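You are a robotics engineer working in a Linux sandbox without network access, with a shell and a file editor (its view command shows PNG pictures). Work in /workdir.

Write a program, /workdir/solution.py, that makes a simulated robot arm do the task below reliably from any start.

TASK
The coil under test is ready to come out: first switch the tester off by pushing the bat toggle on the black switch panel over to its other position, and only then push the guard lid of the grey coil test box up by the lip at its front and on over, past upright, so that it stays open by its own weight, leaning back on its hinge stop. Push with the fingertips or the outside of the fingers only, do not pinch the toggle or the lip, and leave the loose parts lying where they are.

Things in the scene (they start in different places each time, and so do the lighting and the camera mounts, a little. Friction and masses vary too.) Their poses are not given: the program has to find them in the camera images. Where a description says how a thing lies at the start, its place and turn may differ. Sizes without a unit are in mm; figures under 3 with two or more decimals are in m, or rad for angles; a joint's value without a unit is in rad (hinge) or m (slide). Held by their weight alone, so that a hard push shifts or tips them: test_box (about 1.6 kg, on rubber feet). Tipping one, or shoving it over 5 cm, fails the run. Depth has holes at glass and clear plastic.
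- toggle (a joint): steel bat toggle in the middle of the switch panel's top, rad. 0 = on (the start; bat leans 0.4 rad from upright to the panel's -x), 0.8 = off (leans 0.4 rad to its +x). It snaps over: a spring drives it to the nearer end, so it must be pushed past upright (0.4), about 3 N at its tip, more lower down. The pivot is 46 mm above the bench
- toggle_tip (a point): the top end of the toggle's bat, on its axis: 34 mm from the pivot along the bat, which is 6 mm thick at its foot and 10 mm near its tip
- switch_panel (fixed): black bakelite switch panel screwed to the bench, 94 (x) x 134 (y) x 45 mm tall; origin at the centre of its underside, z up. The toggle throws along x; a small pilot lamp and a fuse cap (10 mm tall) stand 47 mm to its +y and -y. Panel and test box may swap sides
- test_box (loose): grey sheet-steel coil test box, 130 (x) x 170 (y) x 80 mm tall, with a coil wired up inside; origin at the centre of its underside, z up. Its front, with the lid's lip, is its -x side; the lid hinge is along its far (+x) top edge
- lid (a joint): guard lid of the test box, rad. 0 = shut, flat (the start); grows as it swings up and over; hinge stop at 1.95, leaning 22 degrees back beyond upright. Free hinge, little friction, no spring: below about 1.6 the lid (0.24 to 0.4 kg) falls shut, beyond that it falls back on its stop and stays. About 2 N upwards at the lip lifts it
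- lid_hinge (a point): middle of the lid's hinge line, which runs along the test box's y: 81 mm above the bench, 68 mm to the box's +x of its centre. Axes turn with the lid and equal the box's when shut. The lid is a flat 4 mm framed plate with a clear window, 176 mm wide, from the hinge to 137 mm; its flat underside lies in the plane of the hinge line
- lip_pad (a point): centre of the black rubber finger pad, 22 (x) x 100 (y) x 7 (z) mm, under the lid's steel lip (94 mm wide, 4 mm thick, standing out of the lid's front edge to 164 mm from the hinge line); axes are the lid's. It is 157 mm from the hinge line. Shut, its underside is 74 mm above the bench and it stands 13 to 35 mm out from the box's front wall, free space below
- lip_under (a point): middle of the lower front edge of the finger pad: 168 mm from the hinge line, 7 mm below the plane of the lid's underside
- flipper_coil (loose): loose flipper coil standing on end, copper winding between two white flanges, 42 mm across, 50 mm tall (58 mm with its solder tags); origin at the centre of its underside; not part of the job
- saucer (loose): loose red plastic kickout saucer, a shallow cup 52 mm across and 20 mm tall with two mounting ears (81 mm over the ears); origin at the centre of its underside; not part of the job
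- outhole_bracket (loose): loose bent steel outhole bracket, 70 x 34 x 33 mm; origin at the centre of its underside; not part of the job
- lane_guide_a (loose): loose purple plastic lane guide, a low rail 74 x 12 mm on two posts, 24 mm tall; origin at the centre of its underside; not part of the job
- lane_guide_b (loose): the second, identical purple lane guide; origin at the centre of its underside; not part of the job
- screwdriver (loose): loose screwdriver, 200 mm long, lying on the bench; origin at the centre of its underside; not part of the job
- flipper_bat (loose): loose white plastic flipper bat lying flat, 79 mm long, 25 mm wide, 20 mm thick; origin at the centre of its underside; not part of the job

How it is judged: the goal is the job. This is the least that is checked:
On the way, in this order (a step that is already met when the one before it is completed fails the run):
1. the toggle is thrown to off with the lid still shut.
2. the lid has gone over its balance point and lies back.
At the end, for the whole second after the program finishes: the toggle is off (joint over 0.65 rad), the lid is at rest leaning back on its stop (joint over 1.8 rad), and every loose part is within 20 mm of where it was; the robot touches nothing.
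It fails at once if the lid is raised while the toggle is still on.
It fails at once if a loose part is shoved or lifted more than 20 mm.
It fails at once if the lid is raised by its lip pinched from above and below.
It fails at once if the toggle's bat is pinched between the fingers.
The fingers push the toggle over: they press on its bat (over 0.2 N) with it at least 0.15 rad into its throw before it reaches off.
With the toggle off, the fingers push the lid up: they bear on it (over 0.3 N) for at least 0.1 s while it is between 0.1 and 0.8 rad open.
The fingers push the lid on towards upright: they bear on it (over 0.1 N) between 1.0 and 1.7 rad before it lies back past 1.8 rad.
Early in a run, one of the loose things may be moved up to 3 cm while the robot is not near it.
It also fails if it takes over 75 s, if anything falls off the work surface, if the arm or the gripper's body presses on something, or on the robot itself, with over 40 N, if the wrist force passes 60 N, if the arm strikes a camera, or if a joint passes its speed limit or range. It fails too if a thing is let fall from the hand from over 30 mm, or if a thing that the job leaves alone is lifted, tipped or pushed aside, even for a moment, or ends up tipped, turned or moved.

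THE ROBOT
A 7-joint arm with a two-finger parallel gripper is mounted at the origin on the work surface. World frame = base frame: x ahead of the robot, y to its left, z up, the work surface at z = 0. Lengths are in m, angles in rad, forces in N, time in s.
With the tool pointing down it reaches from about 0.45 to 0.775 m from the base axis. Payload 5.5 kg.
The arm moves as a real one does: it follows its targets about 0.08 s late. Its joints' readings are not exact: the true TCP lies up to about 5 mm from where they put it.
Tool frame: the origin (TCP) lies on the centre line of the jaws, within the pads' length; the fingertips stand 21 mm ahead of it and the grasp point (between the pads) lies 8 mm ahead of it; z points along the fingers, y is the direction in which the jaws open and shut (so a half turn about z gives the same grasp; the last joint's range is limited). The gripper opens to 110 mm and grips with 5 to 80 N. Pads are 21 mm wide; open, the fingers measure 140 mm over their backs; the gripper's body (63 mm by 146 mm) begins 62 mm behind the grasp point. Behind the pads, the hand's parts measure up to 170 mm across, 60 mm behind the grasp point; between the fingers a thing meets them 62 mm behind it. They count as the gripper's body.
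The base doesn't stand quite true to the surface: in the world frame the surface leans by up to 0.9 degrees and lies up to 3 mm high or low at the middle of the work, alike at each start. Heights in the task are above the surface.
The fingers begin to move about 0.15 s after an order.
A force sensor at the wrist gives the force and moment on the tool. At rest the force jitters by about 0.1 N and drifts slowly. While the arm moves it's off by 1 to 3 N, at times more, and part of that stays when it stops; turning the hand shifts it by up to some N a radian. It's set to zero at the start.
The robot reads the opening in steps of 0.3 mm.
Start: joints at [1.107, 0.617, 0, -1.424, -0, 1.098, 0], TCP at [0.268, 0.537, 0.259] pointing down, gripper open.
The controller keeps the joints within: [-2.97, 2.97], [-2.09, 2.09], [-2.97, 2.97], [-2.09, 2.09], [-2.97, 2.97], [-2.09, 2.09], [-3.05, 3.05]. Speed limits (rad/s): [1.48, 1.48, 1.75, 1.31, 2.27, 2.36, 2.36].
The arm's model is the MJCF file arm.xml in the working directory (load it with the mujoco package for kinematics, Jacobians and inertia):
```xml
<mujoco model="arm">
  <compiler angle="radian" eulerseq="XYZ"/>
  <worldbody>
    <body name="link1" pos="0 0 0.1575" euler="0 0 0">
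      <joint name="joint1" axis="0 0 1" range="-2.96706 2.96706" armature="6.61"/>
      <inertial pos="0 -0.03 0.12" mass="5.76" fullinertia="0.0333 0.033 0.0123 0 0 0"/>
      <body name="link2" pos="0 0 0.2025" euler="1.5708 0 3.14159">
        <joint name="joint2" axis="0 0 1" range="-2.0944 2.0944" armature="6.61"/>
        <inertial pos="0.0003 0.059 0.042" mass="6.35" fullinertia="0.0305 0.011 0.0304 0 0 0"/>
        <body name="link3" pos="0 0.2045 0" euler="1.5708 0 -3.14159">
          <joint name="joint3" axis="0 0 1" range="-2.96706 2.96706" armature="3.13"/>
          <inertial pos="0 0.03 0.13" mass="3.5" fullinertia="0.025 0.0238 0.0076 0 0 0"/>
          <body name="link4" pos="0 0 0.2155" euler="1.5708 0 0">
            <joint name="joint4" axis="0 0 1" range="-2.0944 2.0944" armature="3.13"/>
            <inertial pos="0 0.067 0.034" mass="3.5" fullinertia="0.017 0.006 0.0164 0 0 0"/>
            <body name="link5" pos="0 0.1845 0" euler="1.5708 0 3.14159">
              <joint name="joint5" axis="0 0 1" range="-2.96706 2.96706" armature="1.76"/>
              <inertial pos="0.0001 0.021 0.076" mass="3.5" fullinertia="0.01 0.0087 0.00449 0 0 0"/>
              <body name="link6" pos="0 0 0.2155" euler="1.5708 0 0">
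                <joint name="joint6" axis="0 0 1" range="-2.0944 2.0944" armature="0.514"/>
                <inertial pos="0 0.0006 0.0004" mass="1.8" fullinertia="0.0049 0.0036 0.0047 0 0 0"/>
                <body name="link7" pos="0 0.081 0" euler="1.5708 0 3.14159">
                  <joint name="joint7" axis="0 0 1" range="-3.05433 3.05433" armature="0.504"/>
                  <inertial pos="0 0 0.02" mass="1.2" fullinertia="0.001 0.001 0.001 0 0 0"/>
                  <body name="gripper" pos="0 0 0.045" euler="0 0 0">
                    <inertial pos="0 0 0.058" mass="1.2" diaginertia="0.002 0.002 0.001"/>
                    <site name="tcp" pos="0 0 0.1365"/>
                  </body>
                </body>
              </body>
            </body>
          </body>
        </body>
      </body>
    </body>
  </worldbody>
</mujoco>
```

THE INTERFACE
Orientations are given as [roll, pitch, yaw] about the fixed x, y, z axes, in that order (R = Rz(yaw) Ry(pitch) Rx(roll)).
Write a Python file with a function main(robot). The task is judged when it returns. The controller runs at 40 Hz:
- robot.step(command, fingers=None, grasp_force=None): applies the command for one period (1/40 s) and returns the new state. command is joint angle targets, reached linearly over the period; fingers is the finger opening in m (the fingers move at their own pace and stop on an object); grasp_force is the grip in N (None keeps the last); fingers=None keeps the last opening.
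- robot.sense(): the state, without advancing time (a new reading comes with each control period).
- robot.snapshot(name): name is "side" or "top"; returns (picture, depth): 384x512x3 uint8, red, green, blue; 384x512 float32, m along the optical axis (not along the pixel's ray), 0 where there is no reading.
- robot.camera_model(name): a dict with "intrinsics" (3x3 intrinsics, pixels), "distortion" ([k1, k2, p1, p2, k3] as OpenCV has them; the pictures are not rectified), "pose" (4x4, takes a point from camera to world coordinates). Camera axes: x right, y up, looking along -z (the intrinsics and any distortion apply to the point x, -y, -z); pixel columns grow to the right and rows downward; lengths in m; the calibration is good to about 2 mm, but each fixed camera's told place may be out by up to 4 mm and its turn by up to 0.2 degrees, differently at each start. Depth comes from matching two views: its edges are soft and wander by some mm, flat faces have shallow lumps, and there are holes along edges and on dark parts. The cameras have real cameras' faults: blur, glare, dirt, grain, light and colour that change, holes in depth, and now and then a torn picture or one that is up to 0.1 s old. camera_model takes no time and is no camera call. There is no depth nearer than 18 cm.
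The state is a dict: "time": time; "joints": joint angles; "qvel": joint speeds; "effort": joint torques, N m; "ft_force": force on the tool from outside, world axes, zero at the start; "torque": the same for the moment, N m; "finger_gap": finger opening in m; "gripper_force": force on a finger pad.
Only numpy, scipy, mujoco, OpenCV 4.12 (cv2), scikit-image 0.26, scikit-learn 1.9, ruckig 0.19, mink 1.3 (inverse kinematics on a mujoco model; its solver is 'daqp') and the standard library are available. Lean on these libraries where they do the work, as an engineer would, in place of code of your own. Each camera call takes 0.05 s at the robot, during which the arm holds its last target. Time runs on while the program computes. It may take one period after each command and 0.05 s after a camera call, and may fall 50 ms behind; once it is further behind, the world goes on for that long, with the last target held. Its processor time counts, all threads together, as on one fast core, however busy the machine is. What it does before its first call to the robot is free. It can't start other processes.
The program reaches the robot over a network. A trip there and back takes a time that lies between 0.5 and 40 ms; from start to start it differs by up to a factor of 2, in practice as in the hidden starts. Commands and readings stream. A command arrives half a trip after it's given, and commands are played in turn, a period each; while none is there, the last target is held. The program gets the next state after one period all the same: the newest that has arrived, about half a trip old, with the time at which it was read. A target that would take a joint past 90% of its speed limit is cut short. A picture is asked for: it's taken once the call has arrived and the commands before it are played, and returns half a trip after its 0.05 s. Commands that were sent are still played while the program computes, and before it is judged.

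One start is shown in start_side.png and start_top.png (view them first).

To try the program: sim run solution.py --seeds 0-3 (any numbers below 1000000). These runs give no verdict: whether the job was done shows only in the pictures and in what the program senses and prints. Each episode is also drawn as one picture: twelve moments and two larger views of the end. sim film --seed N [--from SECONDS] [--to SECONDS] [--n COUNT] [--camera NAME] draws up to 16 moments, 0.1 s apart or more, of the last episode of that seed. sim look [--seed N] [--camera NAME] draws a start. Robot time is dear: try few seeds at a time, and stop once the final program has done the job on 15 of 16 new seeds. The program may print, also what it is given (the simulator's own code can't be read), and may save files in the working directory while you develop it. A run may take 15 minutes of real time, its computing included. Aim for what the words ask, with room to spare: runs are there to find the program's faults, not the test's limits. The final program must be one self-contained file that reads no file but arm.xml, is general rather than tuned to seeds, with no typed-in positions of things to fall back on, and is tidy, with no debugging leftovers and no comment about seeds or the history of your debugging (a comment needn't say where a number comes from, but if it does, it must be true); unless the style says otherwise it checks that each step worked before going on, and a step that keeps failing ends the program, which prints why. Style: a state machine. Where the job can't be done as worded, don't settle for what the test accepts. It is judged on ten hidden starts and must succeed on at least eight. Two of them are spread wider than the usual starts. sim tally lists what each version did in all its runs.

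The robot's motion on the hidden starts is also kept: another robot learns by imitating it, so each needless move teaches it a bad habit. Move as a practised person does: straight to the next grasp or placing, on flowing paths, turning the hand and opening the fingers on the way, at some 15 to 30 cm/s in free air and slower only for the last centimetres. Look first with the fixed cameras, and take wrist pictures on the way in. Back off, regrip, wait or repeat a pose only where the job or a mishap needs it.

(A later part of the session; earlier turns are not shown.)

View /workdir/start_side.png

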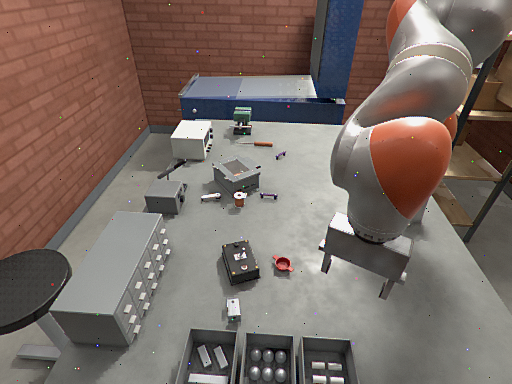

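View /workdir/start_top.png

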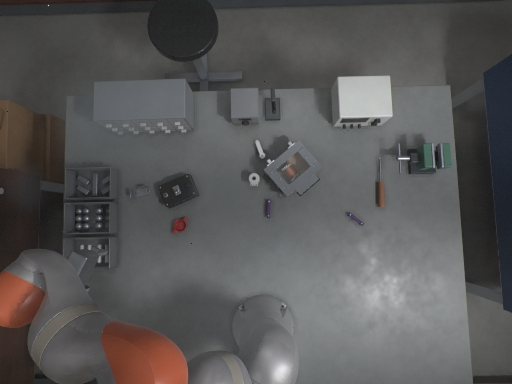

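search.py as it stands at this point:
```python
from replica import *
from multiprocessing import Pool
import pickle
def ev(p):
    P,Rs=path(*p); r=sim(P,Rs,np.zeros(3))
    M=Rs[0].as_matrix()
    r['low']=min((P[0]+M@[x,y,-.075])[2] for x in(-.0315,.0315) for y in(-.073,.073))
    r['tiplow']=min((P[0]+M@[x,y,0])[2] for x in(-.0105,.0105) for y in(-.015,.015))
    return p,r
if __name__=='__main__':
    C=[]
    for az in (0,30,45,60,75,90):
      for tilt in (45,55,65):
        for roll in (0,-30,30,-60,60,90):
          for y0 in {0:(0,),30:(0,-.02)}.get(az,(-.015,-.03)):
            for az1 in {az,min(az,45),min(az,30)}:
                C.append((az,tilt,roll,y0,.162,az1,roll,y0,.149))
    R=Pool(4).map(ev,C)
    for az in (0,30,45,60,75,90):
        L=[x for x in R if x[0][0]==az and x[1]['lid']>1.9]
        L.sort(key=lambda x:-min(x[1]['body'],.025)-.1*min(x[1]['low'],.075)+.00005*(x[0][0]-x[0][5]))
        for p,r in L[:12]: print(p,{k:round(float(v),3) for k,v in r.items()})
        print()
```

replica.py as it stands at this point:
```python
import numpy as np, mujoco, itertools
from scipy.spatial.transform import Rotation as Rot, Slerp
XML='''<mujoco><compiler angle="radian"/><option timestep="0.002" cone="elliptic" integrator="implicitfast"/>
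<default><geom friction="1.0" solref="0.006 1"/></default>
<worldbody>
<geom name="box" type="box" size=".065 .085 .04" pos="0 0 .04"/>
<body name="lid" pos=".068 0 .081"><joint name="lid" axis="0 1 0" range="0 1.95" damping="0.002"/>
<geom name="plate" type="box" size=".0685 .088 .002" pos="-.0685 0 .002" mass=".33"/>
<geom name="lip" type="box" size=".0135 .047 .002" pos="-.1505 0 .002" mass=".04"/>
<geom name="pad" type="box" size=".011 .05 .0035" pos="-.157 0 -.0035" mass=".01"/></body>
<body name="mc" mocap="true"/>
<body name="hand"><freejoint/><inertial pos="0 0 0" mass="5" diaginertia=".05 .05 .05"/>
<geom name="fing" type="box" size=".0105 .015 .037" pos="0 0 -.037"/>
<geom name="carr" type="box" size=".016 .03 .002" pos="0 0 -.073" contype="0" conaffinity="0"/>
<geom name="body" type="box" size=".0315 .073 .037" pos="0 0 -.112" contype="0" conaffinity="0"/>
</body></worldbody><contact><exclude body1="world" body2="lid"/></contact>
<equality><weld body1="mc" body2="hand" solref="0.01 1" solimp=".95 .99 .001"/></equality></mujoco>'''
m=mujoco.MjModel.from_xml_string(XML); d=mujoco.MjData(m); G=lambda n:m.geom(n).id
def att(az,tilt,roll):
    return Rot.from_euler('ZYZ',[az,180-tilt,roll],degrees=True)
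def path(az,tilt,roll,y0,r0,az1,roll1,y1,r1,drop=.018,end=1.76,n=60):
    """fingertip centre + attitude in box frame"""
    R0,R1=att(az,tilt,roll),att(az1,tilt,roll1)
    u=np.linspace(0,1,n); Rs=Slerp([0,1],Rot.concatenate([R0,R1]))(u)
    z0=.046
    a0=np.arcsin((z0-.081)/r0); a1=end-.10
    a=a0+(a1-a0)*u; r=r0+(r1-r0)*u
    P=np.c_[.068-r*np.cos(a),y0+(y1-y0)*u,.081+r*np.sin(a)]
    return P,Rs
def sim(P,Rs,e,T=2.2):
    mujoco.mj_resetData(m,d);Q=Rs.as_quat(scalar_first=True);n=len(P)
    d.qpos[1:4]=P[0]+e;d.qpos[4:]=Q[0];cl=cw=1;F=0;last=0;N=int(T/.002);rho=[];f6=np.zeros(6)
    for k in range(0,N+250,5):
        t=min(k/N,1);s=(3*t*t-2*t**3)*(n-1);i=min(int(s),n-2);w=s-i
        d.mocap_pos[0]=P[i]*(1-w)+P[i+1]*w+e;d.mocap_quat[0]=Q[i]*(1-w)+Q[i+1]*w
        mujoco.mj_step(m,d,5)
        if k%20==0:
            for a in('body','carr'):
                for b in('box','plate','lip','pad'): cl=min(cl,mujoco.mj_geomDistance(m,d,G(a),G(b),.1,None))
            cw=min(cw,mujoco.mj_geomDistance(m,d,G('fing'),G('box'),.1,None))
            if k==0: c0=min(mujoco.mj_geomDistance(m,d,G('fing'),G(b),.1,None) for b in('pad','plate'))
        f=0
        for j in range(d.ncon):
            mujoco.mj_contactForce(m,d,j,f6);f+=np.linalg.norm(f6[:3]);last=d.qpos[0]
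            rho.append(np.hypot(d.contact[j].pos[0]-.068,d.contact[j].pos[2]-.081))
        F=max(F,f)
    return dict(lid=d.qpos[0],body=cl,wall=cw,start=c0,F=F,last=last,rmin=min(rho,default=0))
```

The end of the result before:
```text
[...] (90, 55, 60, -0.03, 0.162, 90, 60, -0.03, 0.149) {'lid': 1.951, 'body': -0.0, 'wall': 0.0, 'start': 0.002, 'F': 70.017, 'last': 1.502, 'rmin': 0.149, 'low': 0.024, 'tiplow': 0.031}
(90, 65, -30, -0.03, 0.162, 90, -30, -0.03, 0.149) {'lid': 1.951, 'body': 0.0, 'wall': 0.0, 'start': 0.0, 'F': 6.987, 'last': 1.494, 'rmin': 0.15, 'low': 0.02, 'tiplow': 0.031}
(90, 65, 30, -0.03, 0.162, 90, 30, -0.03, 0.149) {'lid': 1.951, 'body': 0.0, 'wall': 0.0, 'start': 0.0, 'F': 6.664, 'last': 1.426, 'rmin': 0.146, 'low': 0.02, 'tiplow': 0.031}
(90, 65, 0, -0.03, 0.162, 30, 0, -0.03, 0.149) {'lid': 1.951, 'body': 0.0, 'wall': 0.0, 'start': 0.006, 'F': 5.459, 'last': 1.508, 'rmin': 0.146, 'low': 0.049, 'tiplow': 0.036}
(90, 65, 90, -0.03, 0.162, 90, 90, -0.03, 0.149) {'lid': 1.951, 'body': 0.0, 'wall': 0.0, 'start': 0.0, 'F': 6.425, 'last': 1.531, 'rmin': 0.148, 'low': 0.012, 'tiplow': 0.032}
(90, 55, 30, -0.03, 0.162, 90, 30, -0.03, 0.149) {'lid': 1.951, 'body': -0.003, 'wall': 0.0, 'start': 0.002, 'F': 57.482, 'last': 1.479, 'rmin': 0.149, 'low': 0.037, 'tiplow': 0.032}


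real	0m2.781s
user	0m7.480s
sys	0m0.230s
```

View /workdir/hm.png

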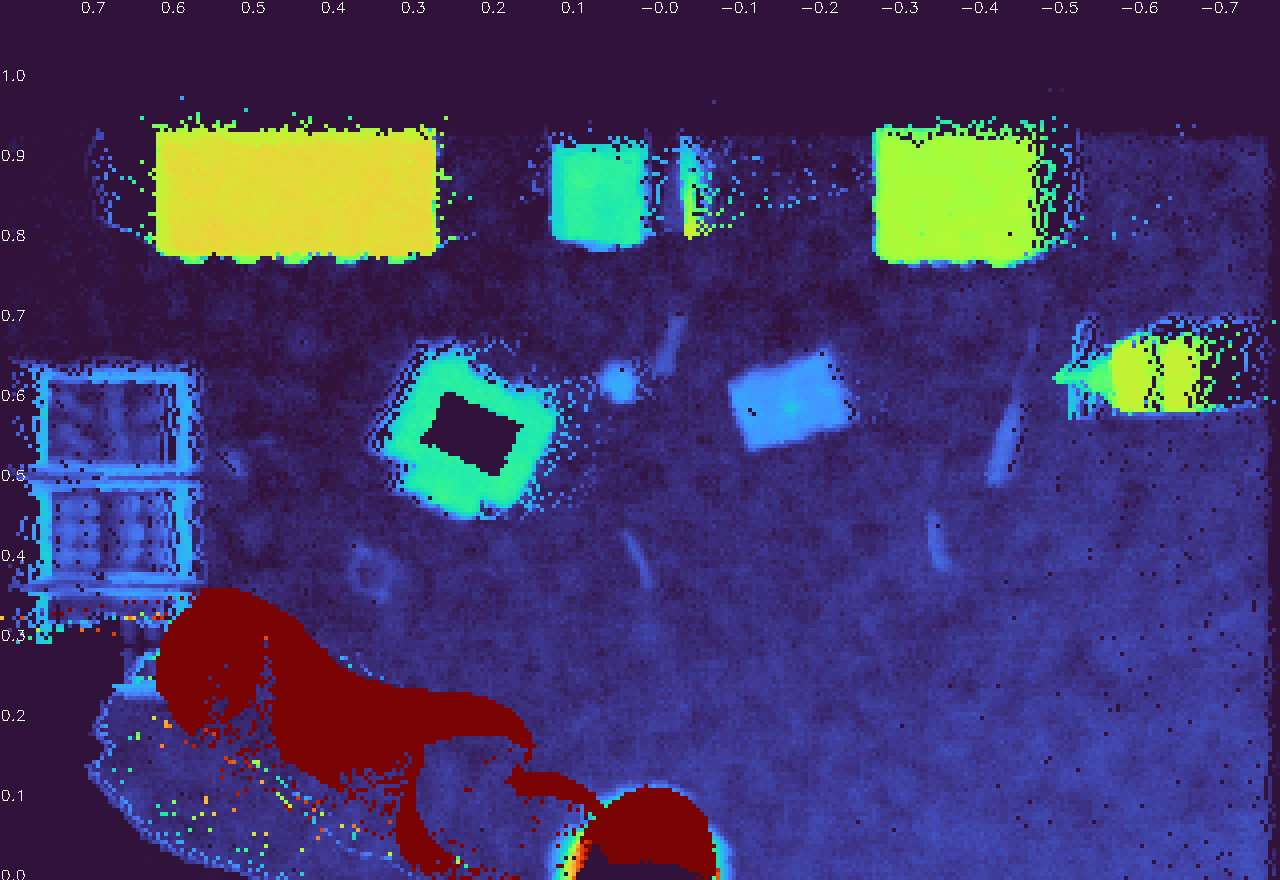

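```bash
cd /workdir; python - <<'E'
s=open('replica.py').read()
s=s.replace("def att(","""def pts(n):
    h=m.geom(n).size;ax=[np.linspace(-a,a,max(2,int(2*a/.006)+1)) for a in h]
    p=np.stack(np.meshgrid(*ax),-1).reshape(-1,3);return p[(abs(abs(p)-h)<1e-9).any(1)]
PT={n:pts(n) for n in('fing','carr','body')}
PT['body']=PT['body'][PT['body'][:,2]>-.01]
def dist(a,bs):
    p=PT[a]@d.geom(a).xmat.reshape(3,3).T+d.geom(a).xpos;o=1
    for b in bs:
        q=abs((p-d.geom(b).xpos)@d.geom(b).xmat.reshape(3,3))-m.geom(b).size
        o=min(o,(np.linalg.norm(np.maximum(q,0),axis=1)+np.minimum(q.max(1),0)).min())
    return o
def att(""")
s=s.replace("""        if k%20==0:""","""        if k%50==0:""").replace("for b in('box','plate','lip','pad'): cl=min(cl,mujoco.mj_geomDistance(m,d,G(a),G(b),.1,None))","cl=min(cl,dist(a,('box','plate','lip','pad')))")
s=s.replace("mujoco.mj_geomDistance(m,d,G('fing'),G('box'),.1,None)","dist('fing',['box'])").replace("min(mujoco.mj_geomDistance(m,d,G('fing'),G(b),.1,None) for b in('pad','plate'))","dist('fing',('pad','plate'))")
s=s.replace("""    z0=.046
    a0=np.arcsin((z0-.081)/r0); a1=end-.10
    a=a0+(a1-a0)*u; r=r0+(r1-r0)*u
""","""    z0=.043
    a0=np.arcsin((z0-.081)/r0); a1=end-.10
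    a=a0+(a1-a0)*u; r=np.interp(a,[a0,0,a1],[r0,r0-.007,r1])
""")
open('replica.py','w').write(s)
E
cat > search.py <<'E'
from replica import *
from multiprocessing import Pool
ERR=[np.array(e)*.005 for e in itertools.product((-1,1),repeat=3)]
def ev(p):
    P,Rs=path(*p); r=sim(P,Rs,np.zeros(3))
    M=Rs[0].as_matrix()
    r['low']=min((P[0]+M@[x,y,-.075])[2] for x in(-.0315,.0315) for y in(-.073,.073))
    if r['body']>.006 and r['start']>0:
        E=[sim(P,Rs,e) for e in ERR]; r['ok']=sum(e['lid']>1.9 for e in E); r['Fmax']=np.sort([e['F'] for e in E])[-1];r['bmin']=min(e['body'] for e in E)
    return p,r
if __name__=='__main__':
    C=[]
    for az in (0,25,45,60,75):
      for tilt in (55,65):
        for roll in ((0,) if az<45 else (0,-15,15)):
          for y0 in {0:(0,),25:(-.012,)}.get(az,(-.025,-.037)):
            for az1 in {az,min(az,45),min(az,25)}:
              for r0 in (.166,.171):
                C.append((az,tilt,roll,y0,r0,az1,roll,y0,.148))
    R=Pool(4).map(ev,C)
    for az in (0,25,45,60,75):
        L=[x for x in R if x[0][0]==az and x[1]['lid']>1.9]
        L.sort(key=lambda x:-min(x[1]['body'],.02)-x[1].get('ok',0)-x[1]['start'])
        for p,r in L[:14]: print(p,' '.join(f'{k} {v:.3f}' for k,v in r.items()))
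        print()
E
time OMP_NUM_THREADS=1 python search.py
```

```text
(0, 65, 0, 0, 0.171, 0, 0, 0, 0.148) lid 1.951 body 0.057 wall 0.028 start 0.017 F 9.743 last 1.507 rmin 0.159 low 0.046 ok 8.000 Fmax 21.344 bmin 0.051
(0, 65, 0, 0, 0.166, 0, 0, 0, 0.148) lid 1.951 body 0.052 wall 0.023 start 0.015 F 11.022 last 1.514 rmin 0.156 low 0.046 ok 8.000 Fmax 19.007 bmin 0.046
(0, 55, 0, 0, 0.171, 0, 0, 0, 0.148) lid 1.951 body 0.050 wall 0.027 start 0.014 F 49.017 last 1.525 rmin 0.158 low 0.060 ok 8.000 Fmax 40.046 bmin 0.044
(0, 55, 0, 0, 0.166, 0, 0, 0, 0.148) lid 1.951 body 0.045 wall 0.022 start 0.011 F 45.937 last 1.549 rmin 0.155 low 0.060 ok 8.000 Fmax 33.227 bmin 0.039

(25, 65, 0, -0.012, 0.171, 25, 0, -0.012, 0.148) lid 1.951 body 0.041 wall 0.022 start 0.014 F 10.664 last 1.518 rmin 0.155 low 0.046 ok 8.000 Fmax 23.694 bmin 0.034
(25, 65, 0, -0.012, 0.166, 25, 0, -0.012, 0.148) lid 1.951 body 0.036 wall 0.017 start 0.011 F 18.971 last 1.518 rmin 0.151 low 0.046 ok 8.000 Fmax 9.173 bmin 0.029
(25, 55, 0, -0.012, 0.171, 25, 0, -0.012, 0.148) lid 1.951 body 0.036 wall 0.021 start 0.010 F 20.829 last 1.518 rmin 0.154 low 0.060 ok 8.000 Fmax 41.674 bmin 0.028
(25, 55, 0, -0.012, 0.166, 25, 0, -0.012, 0.148) lid 1.951 body 0.032 wall 0.016 start 0.007 F 33.852 last 1.472 rmin 0.150 low 0.060 ok 8.000 Fmax 22.493 bmin 0.024

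(45, 65, 15, -0.037, 0.171, 25, 15, -0.037, 0.148) lid 1.951 body 0.046 wall 0.019 start 0.015 F 15.988 last 1.523 rmin 0.151 low 0.030 ok 8.000 Fmax 34.341 bmin 0.038
(45, 65, 15, -0.037, 0.171, 45, 15, -0.037, 0.148) lid 1.951 body 0.046 wall 0.019 start 0.015 F 13.532 last 1.532 rmin 0.150 low 0.030 ok 8.000 Fmax 26.747 bmin 0.038
(45, 65, 15, -0.025, 0.171, 25, 15, -0.025, 0.148) lid 1.951 body 0.038 wall 0.019 start 0.013 F 9.071 last 1.526 rmin 0.151 low 0.030 ok 8.000 Fmax 17.832 bmin 0.031
(45, 65, 15, -0.025, 0.171, 45, 15, -0.025, 0.148) lid 1.951 body 0.038 wall 0.019 start 0.013 F 12.016 last 1.532 rmin 0.150 low 0.030 ok 8.000 Fmax 30.070 bmin 0.031
(45, 65, 0, -0.037, 0.171, 25, 0, -0.037, 0.148) lid 1.951 body 0.044 wall 0.019 start 0.013 F 6.004 last 1.530 rmin 0.153 low 0.046 ok 8.000 Fmax 23.251 bmin 0.035
(45, 65, 0, -0.037, 0.171, 45, 0, -0.037, 0.148) lid 1.951 body 0.044 wall 0.019 start 0.013 F 10.289 last 1.503 rmin 0.152 low 0.046 ok 8.000 Fmax 13.159 bmin 0.035
(45, 65, 15, -0.037, 0.166, 25, 15, -0.037, 0.148) lid 1.951 body 0.042 wall 0.014 start 0.012 F 7.902 last 1.487 rmin 0.147 low 0.030 ok 8.000 Fmax 27.506 bmin 0.034
(45, 65, 15, -0.037, 0.166, 45, 15, -0.037, 0.148) lid 1.951 body 0.042 wall 0.014 start 0.012 F 10.738 last 1.494 rmin 0.146 low 0.030 ok 8.000 Fmax 30.911 bmin 0.034
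(45, 65, 0, -0.037, 0.166, 25, 0, -0.037, 0.148) lid 1.951 body 0.040 wall 0.014 start 0.012 F 4.369 last 1.486 rmin 0.149 low 0.046 ok 8.000 Fmax 15.604 bmin 0.032
(45, 65, 0, -0.037, 0.166, 45, 0, -0.037, 0.148) lid 1.951 body 0.040 wall 0.014 start 0.012 F 4.972 last 1.503 rmin 0.148 low 0.046 ok 8.000 Fmax 46.318 bmin 0.032
(45, 65, 15, -0.025, 0.166, 25, 15, -0.025, 0.148) lid 1.951 body 0.034 wall 0.014 start 0.011 F 23.714 last 1.525 rmin 0.147 low 0.030 ok 8.000 Fmax 29.476 bmin 0.027
(45, 65, 15, -0.025, 0.166, 45, 15, -0.025, 0.148) lid 1.951 body 0.034 wall 0.014 start 0.011 F 14.566 last 1.494 rmin 0.146 low 0.030 ok 8.000 Fmax 24.814 bmin 0.027
(45, 65, -15, -0.037, 0.171, 25, -15, -0.037, 0.148) lid 1.951 body 0.044 wall 0.020 start 0.011 F 6.981 last 1.530 rmin 0.155 low 0.030 ok 8.000 Fmax 16.342 bmin 0.035
(45, 65, -15, -0.037, 0.171, 45, -15, -0.037, 0.148) lid 1.951 body 0.044 wall 0.020 start 0.011 F 6.501 last 1.488 rmin 0.155 low 0.030 ok 8.000 Fmax 11.515 bmin 0.035

(60, 65, 15, -0.037, 0.171, 25, 15, -0.037, 0.148) lid 1.951 body 0.031 wall 0.017 start 0.013 F 9.303 last 1.527 rmin 0.150 low 0.030 ok 8.000 Fmax 30.733 bmin 0.024
(60, 65, 15, -0.037, 0.171, 60, 15, -0.037, 0.148) lid 1.951 body 0.031 wall 0.017 start 0.013 F 25.554 last 1.479 rmin 0.149 low 0.030 ok 8.000 Fmax 18.171 bmin 0.024
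(60, 65, 15, -0.037, 0.171, 45, 15, -0.037, 0.148) lid 1.951 body 0.031 wall 0.017 start 0.013 F 22.702 last 1.534 rmin 0.149 low 0.030 ok 8.000 Fmax 21.426 bmin 0.024
(60, 65, 0, -0.037, 0.171, 25, 0, -0.037, 0.148) lid 1.951 body 0.031 wall 0.018 start 0.013 F 9.436 last 1.524 rmin 0.152 low 0.046 ok 8.000 Fmax 17.134 bmin 0.023
(60, 65, 0, -0.037, 0.171, 60, 0, -0.037, 0.148) lid 1.951 body 0.031 wall 0.018 start 0.013 F 9.659 last 1.504 rmin 0.152 low 0.046 ok 8.000 Fmax 11.850 bmin 0.023
(60, 65, 0, -0.037, 0.171, 45, 0, -0.037, 0.148) lid 1.951 body 0.031 wall 0.018 start 0.013 F 9.575 last 1.487 rmin 0.152 low 0.046 ok 8.000 Fmax 12.397 bmin 0.023
(60, 65, 0, -0.037, 0.166, 25, 0, -0.037, 0.148) lid 1.951 body 0.028 wall 0.013 start 0.012 F 9.160 last 1.515 rmin 0.148 low 0.046 ok 8.000 Fmax 28.197 bmin 0.020
(60, 65, 0, -0.037, 0.166, 60, 0, -0.037, 0.148) lid 1.951 body 0.028 wall 0.013 start 0.012 F 8.755 last 1.503 rmin 0.149 low 0.046 ok 8.000 Fmax 24.611 bmin 0.020
(60, 65, 0, -0.037, 0.166, 45, 0, -0.037, 0.148) lid 1.951 body 0.028 wall 0.013 start 0.012 F 8.922 last 1.505 rmin 0.148 low 0.046 ok 8.000 Fmax 17.643 bmin 0.020
(60, 65, 15, -0.037, 0.166, 25, 15, -0.037, 0.148) lid 1.951 body 0.029 wall 0.012 start 0.011 F 13.310 last 1.535 rmin 0.146 low 0.030 ok 8.000 Fmax 26.309 bmin 0.021
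(60, 65, 15, -0.037, 0.166, 60, 15, -0.037, 0.148) lid 1.951 body 0.029 wall 0.012 start 0.011 F 14.130 last 1.499 rmin 0.146 low 0.030 ok 8.000 Fmax 126.512 bmin 0.021
(60, 65, 15, -0.037, 0.166, 45, 15, -0.037, 0.148) lid 1.951 body 0.029 wall 0.012 start 0.011 F 13.889 last 1.487 rmin 0.146 low 0.030 ok 8.000 Fmax 107.290 bmin 0.021
(60, 65, 15, -0.025, 0.171, 25, 15, -0.025, 0.148) lid 1.951 body 0.022 wall 0.017 start 0.011 F 16.206 last 1.493 rmin 0.150 low 0.030 ok 8.000 Fmax 42.000 bmin 0.014
(60, 65, 15, -0.025, 0.171, 60, 15, -0.025, 0.148) lid 1.951 body 0.022 wall 0.017 start 0.011 F 14.154 last 1.479 rmin 0.149 low 0.030 ok 8.000 Fmax 91.051 bmin 0.014

(75, 65, 0, -0.037, 0.171, 25, 0, -0.037, 0.148) lid 1.951 body 0.020 wall 0.017 start 0.012 F 5.953 last 1.492 rmin 0.152 low 0.046 ok 8.000 Fmax 13.396 bmin 0.012
(75, 65, 0, -0.037, 0.171, 75, 0, -0.037, 0.148) lid 1.951 body 0.020 wall 0.017 start 0.012 F 3.865 last 1.525 rmin 0.153 low 0.046 ok 8.000 Fmax 9.774 bmin 0.012
(75, 65, 0, -0.037, 0.171, 45, 0, -0.037, 0.148) lid 1.951 body 0.020 wall 0.017 start 0.012 F 5.688 last 1.498 rmin 0.152 low 0.046 ok 8.000 Fmax 14.748 bmin 0.012
(75, 65, 15, -0.037, 0.171, 25, 15, -0.037, 0.148) lid 1.951 body 0.020 wall 0.016 start 0.012 F 8.522 last 1.505 rmin 0.149 low 0.030 ok 8.000 Fmax 29.467 bmin 0.012
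(75, 65, 15, -0.037, 0.171, 75, 15, -0.037, 0.148) lid 1.951 body 0.020 wall 0.015 start 0.012 F 11.804 last 1.496 rmin 0.150 low 0.030 ok 8.000 Fmax 20.500 bmin 0.012
(75, 65, 15, -0.037, 0.171, 45, 15, -0.037, 0.148) lid 1.951 body 0.020 wall 0.016 start 0.012 F 7.983 last 1.500 rmin 0.149 low 0.030 ok 8.000 Fmax 79.421 bmin 0.012
(75, 65, -15, -0.037, 0.171, 25, -15, -0.037, 0.148) lid 1.951 body 0.020 wall 0.016 start 0.010 F 3.925 last 1.508 rmin 0.155 low 0.030 ok 8.000 Fmax 5.611 bmin 0.012
(75, 65, -15, -0.037, 0.171, 75, -15, -0.037, 0.148) lid 1.951 body 0.020 wall 0.015 start 0.010 F 4.147 last 1.499 rmin 0.146 low 0.030 ok 8.000 Fmax 16.412 bmin 0.012
(75, 65, -15, -0.037, 0.171, 45, -15, -0.037, 0.148) lid 1.951 body 0.020 wall 0.015 start 0.010 F 4.617 last 1.534 rmin 0.156 low 0.030 ok 8.000 Fmax 7.205 bmin 0.012
(75, 65, 15, -0.037, 0.166, 25, 15, -0.037, 0.148) lid 1.951 body 0.019 wall 0.011 start 0.010 F 13.641 last 1.505 rmin 0.146 low 0.030 ok 8.000 Fmax 21.784 bmin 0.011
(75, 65, 15, -0.037, 0.166, 75, 15, -0.037, 0.148) lid 1.951 body 0.019 wall 0.011 start 0.010 F 7.741 last 1.506 rmin 0.147 low 0.030 ok 8.000 Fmax 91.717 bmin 0.011
(75, 65, 15, -0.037, 0.166, 45, 15, -0.037, 0.148) lid 1.951 body 0.019 wall 0.011 start 0.010 F 9.159 last 1.480 rmin 0.147 low 0.030 ok 8.000 Fmax 193.496 bmin 0.011
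(75, 65, 0, -0.037, 0.166, 25, 0, -0.037, 0.148) lid 1.951 body 0.016 wall 0.012 start 0.011 F 17.003 last 1.492 rmin 0.149 low 0.046 ok 8.000 Fmax 32.840 bmin 0.009
(75, 65, 0, -0.037, 0.166, 75, 0, -0.037, 0.148) lid 1.951 body 0.016 wall 0.012 start 0.011 F 14.869 last 1.458 rmin 0.148 low 0.046 ok 8.000 Fmax 39.436 bmin 0.009


real	0m19.725s
user	1m11.599s
sys	0m0.362s
```

```bash
cd /workdir; python - <<'E'
s=open('replica.py').read()
s=s.replace("y1,r1,drop=.018","y1,rr,drop=.018").replace("r=np.interp(a,[a0,0,a1],[r0,r0-.007,r1])","r=np.interp(a,[a0,0,.5,a1],[r0,*rr])")
s=s.replace("        F=max(F,f)\n","        FF.append(f)\n").replace("F=0;","FF=[];").replace("    return dict(lid","    F=np.convolve(FF,np.ones(4)/4).max()\n    return dict(lid")
s=s.replace('solref="0.01 1"','solref="0.03 1"')
open('replica.py','w').write(s)
E
cat > search.py <<'E'
from replica import *
from multiprocessing import Pool
ERR=[np.array(e)*.006 for e in itertools.product((-1,1),repeat=3)]
def ev(p):
    P,Rs=path(*p); r=sim(P,Rs,np.zeros(3))
    E=[sim(P,Rs,e) for e in ERR]; r['ok']=sum(e['lid']>1.9 for e in E); r['Fmax']=np.sort([e['F'] for e in E])[-1];r['bmin']=min(e['body'] for e in E)
    r['out']=max(x for x in np.arange(0,.03,.002) if sim(P,Rs,np.array([-x,0,0]))['lid']>1.9)
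    r['up']=max(x for x in np.arange(0,.03,.002) if sim(P,Rs,np.array([0,0,x]))['lid']>1.9)
    r['side']=max(x for x in np.arange(0,.03,.002) if sim(P,Rs,np.array([0,-x,0]))['lid']>1.9)
    return p,r
if __name__=='__main__':
    C=[]
    for az,y0 in ((0,0),(25,-.012),(45,-.03),(60,-.035),(75,-.037)):
      for tilt in (55,65):
          for r0,rr in ((.166,(.162,.16,.15)),(.166,(.163,.162,.148)),(.164,(.16,.158,.148)),(.168,(.164,.16,.152))):
                C.append((az,tilt,0,y0,r0,min(az,45),0,y0,rr))
    for p,r in Pool(4).map(ev,C): print(p,' '.join(f'{k} {v:.3f}' for k,v in r.items() if k not in('lid','last')))
E
time OMP_NUM_THREADS=1 python search.py
```

```text
(0, 55, 0, 0, 0.166, 0, 0, 0, (0.162, 0.16, 0.15)) body 0.045 wall 0.023 start 0.011 F 12.664 rmin 0.159 ok 8.000 Fmax 15.629 bmin 0.038 out 0.010 up 0.026 side 0.028
(0, 55, 0, 0, 0.166, 0, 0, 0, (0.163, 0.162, 0.148)) body 0.045 wall 0.023 start 0.011 F 5.019 rmin 0.158 ok 6.000 Fmax 12.220 bmin 0.038 out 0.008 up 0.026 side 0.028
(0, 55, 0, 0, 0.164, 0, 0, 0, (0.16, 0.158, 0.148)) body 0.044 wall 0.021 start 0.010 F 4.516 rmin 0.157 ok 8.000 Fmax 10.818 bmin 0.036 out 0.012 up 0.026 side 0.028
(0, 55, 0, 0, 0.168, 0, 0, 0, (0.164, 0.16, 0.152)) body 0.047 wall 0.025 start 0.013 F 12.703 rmin 0.159 ok 8.000 Fmax 60.738 bmin 0.040 out 0.008 up 0.014 side 0.028
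(0, 65, 0, 0, 0.166, 0, 0, 0, (0.162, 0.16, 0.15)) body 0.052 wall 0.024 start 0.015 F 8.460 rmin 0.160 ok 8.000 Fmax 232.236 bmin 0.045 out 0.008 up 0.018 side 0.028
(0, 65, 0, 0, 0.166, 0, 0, 0, (0.163, 0.162, 0.148)) body 0.052 wall 0.024 start 0.015 F 4.084 rmin 0.160 ok 6.000 Fmax 6.500 bmin 0.045 out 0.006 up 0.014 side 0.028
(0, 65, 0, 0, 0.164, 0, 0, 0, (0.16, 0.158, 0.148)) body 0.050 wall 0.022 start 0.014 F 6.119 rmin 0.158 ok 8.000 Fmax 8.338 bmin 0.043 out 0.010 up 0.022 side 0.028
(0, 65, 0, 0, 0.168, 0, 0, 0, (0.164, 0.16, 0.152)) body 0.054 wall 0.026 start 0.016 F 8.955 rmin 0.160 ok 6.000 Fmax 9.699 bmin 0.047 out 0.006 up 0.018 side 0.028
(25, 55, 0, -0.012, 0.166, 25, 0, -0.012, (0.162, 0.16, 0.15)) body 0.032 wall 0.017 start 0.007 F 5.689 rmin 0.154 ok 8.000 Fmax 57.558 bmin 0.022 out 0.016 up 0.028 side 0.028
(25, 55, 0, -0.012, 0.166, 25, 0, -0.012, (0.163, 0.162, 0.148)) body 0.032 wall 0.017 start 0.007 F 2.638 rmin 0.156 ok 8.000 Fmax 56.829 bmin 0.022 out 0.014 up 0.028 side 0.028
(25, 55, 0, -0.012, 0.164, 25, 0, -0.012, (0.16, 0.158, 0.148)) body 0.030 wall 0.015 start 0.005 F 2.535 rmin 0.152 ok 8.000 Fmax 19.425 bmin 0.020 out 0.018 up 0.028 side 0.028
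(25, 55, 0, -0.012, 0.168, 25, 0, -0.012, (0.164, 0.16, 0.152)) body 0.033 wall 0.019 start 0.008 F 3.033 rmin 0.154 ok 8.000 Fmax 18.621 bmin 0.024 out 0.014 up 0.028 side 0.028
(25, 65, 0, -0.012, 0.166, 25, 0, -0.012, (0.162, 0.16, 0.15)) body 0.036 wall 0.018 start 0.011 F 4.905 rmin 0.155 ok 8.000 Fmax 8.009 bmin 0.028 out 0.014 up 0.024 side 0.028
(25, 65, 0, -0.012, 0.166, 25, 0, -0.012, (0.163, 0.162, 0.148)) body 0.036 wall 0.018 start 0.011 F 2.506 rmin 0.156 ok 8.000 Fmax 5.489 bmin 0.028 out 0.012 up 0.024 side 0.028
(25, 65, 0, -0.012, 0.164, 25, 0, -0.012, (0.16, 0.158, 0.148)) body 0.035 wall 0.016 start 0.011 F 4.090 rmin 0.152 ok 8.000 Fmax 7.760 bmin 0.026 out 0.016 up 0.026 side 0.028
(25, 65, 0, -0.012, 0.168, 25, 0, -0.012, (0.164, 0.16, 0.152)) body 0.038 wall 0.020 start 0.012 F 6.445 rmin 0.155 ok 8.000 Fmax 6.874 bmin 0.030 out 0.012 up 0.024 side 0.028
(45, 55, 0, -0.03, 0.166, 45, 0, -0.03, (0.162, 0.16, 0.15)) body 0.032 wall 0.014 start 0.005 F 5.961 rmin 0.153 ok 8.000 Fmax 13.707 bmin 0.015 out 0.018 up 0.026 side 0.028
(45, 55, 0, -0.03, 0.166, 45, 0, -0.03, (0.163, 0.162, 0.148)) body 0.032 wall 0.014 start 0.005 F 4.898 rmin 0.154 ok 8.000 Fmax 6.894 bmin 0.015 out 0.016 up 0.026 side 0.028
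(45, 55, 0, -0.03, 0.164, 45, 0, -0.03, (0.16, 0.158, 0.148)) body 0.031 wall 0.012 start 0.004 F 4.831 rmin 0.151 ok 8.000 Fmax 94.210 bmin 0.020 out 0.020 up 0.026 side 0.028
(45, 55, 0, -0.03, 0.168, 45, 0, -0.03, (0.164, 0.16, 0.152)) body 0.033 wall 0.016 start 0.005 F 5.488 rmin 0.153 ok 8.000 Fmax 73.293 bmin 0.018 out 0.018 up 0.028 side 0.028
(45, 65, 0, -0.03, 0.166, 45, 0, -0.03, (0.162, 0.16, 0.15)) body 0.036 wall 0.015 start 0.010 F 4.123 rmin 0.152 ok 8.000 Fmax 14.681 bmin 0.026 out 0.018 up 0.026 side 0.028
(45, 65, 0, -0.03, 0.166, 45, 0, -0.03, (0.163, 0.162, 0.148)) body 0.036 wall 0.015 start 0.010 F 3.510 rmin 0.154 ok 8.000 Fmax 9.674 bmin 0.026 out 0.016 up 0.026 side 0.028
(45, 65, 0, -0.03, 0.164, 45, 0, -0.03, (0.16, 0.158, 0.148)) body 0.035 wall 0.013 start 0.009 F 3.573 rmin 0.150 ok 8.000 Fmax 10.960 bmin 0.025 out 0.020 up 0.028 side 0.028
(45, 65, 0, -0.03, 0.168, 45, 0, -0.03, (0.164, 0.16, 0.152)) body 0.037 wall 0.017 start 0.011 F 4.042 rmin 0.153 ok 8.000 Fmax 9.412 bmin 0.027 out 0.016 up 0.024 side 0.028
(60, 55, 0, -0.035, 0.166, 45, 0, -0.035, (0.162, 0.16, 0.15)) body 0.024 wall 0.013 start 0.006 F 5.848 rmin 0.154 ok 8.000 Fmax 13.249 bmin 0.014 out 0.020 up 0.028 side 0.024
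(60, 55, 0, -0.035, 0.166, 45, 0, -0.035, (0.163, 0.162, 0.148)) body 0.024 wall 0.013 start 0.006 F 5.797 rmin 0.154 ok 8.000 Fmax 13.168 bmin 0.014 out 0.018 up 0.028 side 0.024
(60, 55, 0, -0.035, 0.164, 45, 0, -0.035, (0.16, 0.158, 0.148)) body 0.023 wall 0.011 start 0.006 F 4.741 rmin 0.151 ok 8.000 Fmax 12.042 bmin 0.010 out 0.022 up 0.028 side 0.026
(60, 55, 0, -0.035, 0.168, 45, 0, -0.035, (0.164, 0.16, 0.152)) body 0.025 wall 0.015 start 0.006 F 5.712 rmin 0.153 ok 8.000 Fmax 55.708 bmin 0.015 out 0.018 up 0.028 side 0.024
(60, 65, 0, -0.035, 0.166, 45, 0, -0.035, (0.162, 0.16, 0.15)) body 0.027 wall 0.013 start 0.011 F 4.135 rmin 0.152 ok 8.000 Fmax 8.334 bmin 0.017 out 0.020 up 0.026 side 0.022
(60, 65, 0, -0.035, 0.166, 45, 0, -0.035, (0.163, 0.162, 0.148)) body 0.027 wall 0.013 start 0.011 F 5.082 rmin 0.154 ok 8.000 Fmax 6.831 bmin 0.017 out 0.018 up 0.026 side 0.022
(60, 65, 0, -0.035, 0.164, 45, 0, -0.035, (0.16, 0.158, 0.148)) body 0.026 wall 0.011 start 0.011 F 5.643 rmin 0.150 ok 8.000 Fmax 7.186 bmin 0.016 out 0.022 up 0.028 side 0.024
(60, 65, 0, -0.035, 0.168, 45, 0, -0.035, (0.164, 0.16, 0.152)) body 0.028 wall 0.015 start 0.011 F 4.205 rmin 0.152 ok 8.000 Fmax 7.656 bmin 0.018 out 0.018 up 0.024 side 0.022
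(75, 55, 0, -0.037, 0.166, 45, 0, -0.037, (0.162, 0.16, 0.15)) body 0.014 wall 0.013 start 0.007 F 8.336 rmin 0.153 ok 8.000 Fmax 42.191 bmin 0.004 out 0.020 up 0.028 side 0.020
(75, 55, 0, -0.037, 0.166, 45, 0, -0.037, (0.163, 0.162, 0.148)) body 0.014 wall 0.013 start 0.007 F 6.407 rmin 0.154 ok 8.000 Fmax 42.075 bmin 0.004 out 0.018 up 0.028 side 0.020
(75, 55, 0, -0.037, 0.164, 45, 0, -0.037, (0.16, 0.158, 0.148)) body 0.012 wall 0.010 start 0.007 F 7.623 rmin 0.151 ok 8.000 Fmax 24.088 bmin 0.002 out 0.022 up 0.028 side 0.020
(75, 55, 0, -0.037, 0.168, 45, 0, -0.037, (0.164, 0.16, 0.152)) body 0.015 wall 0.015 start 0.007 F 6.603 rmin 0.154 ok 8.000 Fmax 11.963 bmin 0.006 out 0.018 up 0.028 side 0.020
(75, 65, 0, -0.037, 0.166, 45, 0, -0.037, (0.162, 0.16, 0.15)) body 0.016 wall 0.013 start 0.011 F 5.621 rmin 0.151 ok 8.000 Fmax 6.503 bmin 0.008 out 0.020 up 0.026 side 0.018
(75, 65, 0, -0.037, 0.166, 45, 0, -0.037, (0.163, 0.162, 0.148)) body 0.016 wall 0.013 start 0.011 F 5.968 rmin 0.152 ok 8.000 Fmax 7.312 bmin 0.008 out 0.018 up 0.028 side 0.018
(75, 65, 0, -0.037, 0.164, 45, 0, -0.037, (0.16, 0.158, 0.148)) body 0.015 wall 0.011 start 0.011 F 5.496 rmin 0.149 ok 8.000 Fmax 8.578 bmin 0.007 out 0.022 up 0.028 side 0.018
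(75, 65, 0, -0.037, 0.168, 45, 0, -0.037, (0.164, 0.16, 0.152)) body 0.018 wall 0.015 start 0.012 F 4.841 rmin 0.153 ok 8.000 Fmax 8.792 bmin 0.009 out 0.018 up 0.024 side 0.018

real	0m24.343s
user	1m23.525s
sys	0m0.240s
```

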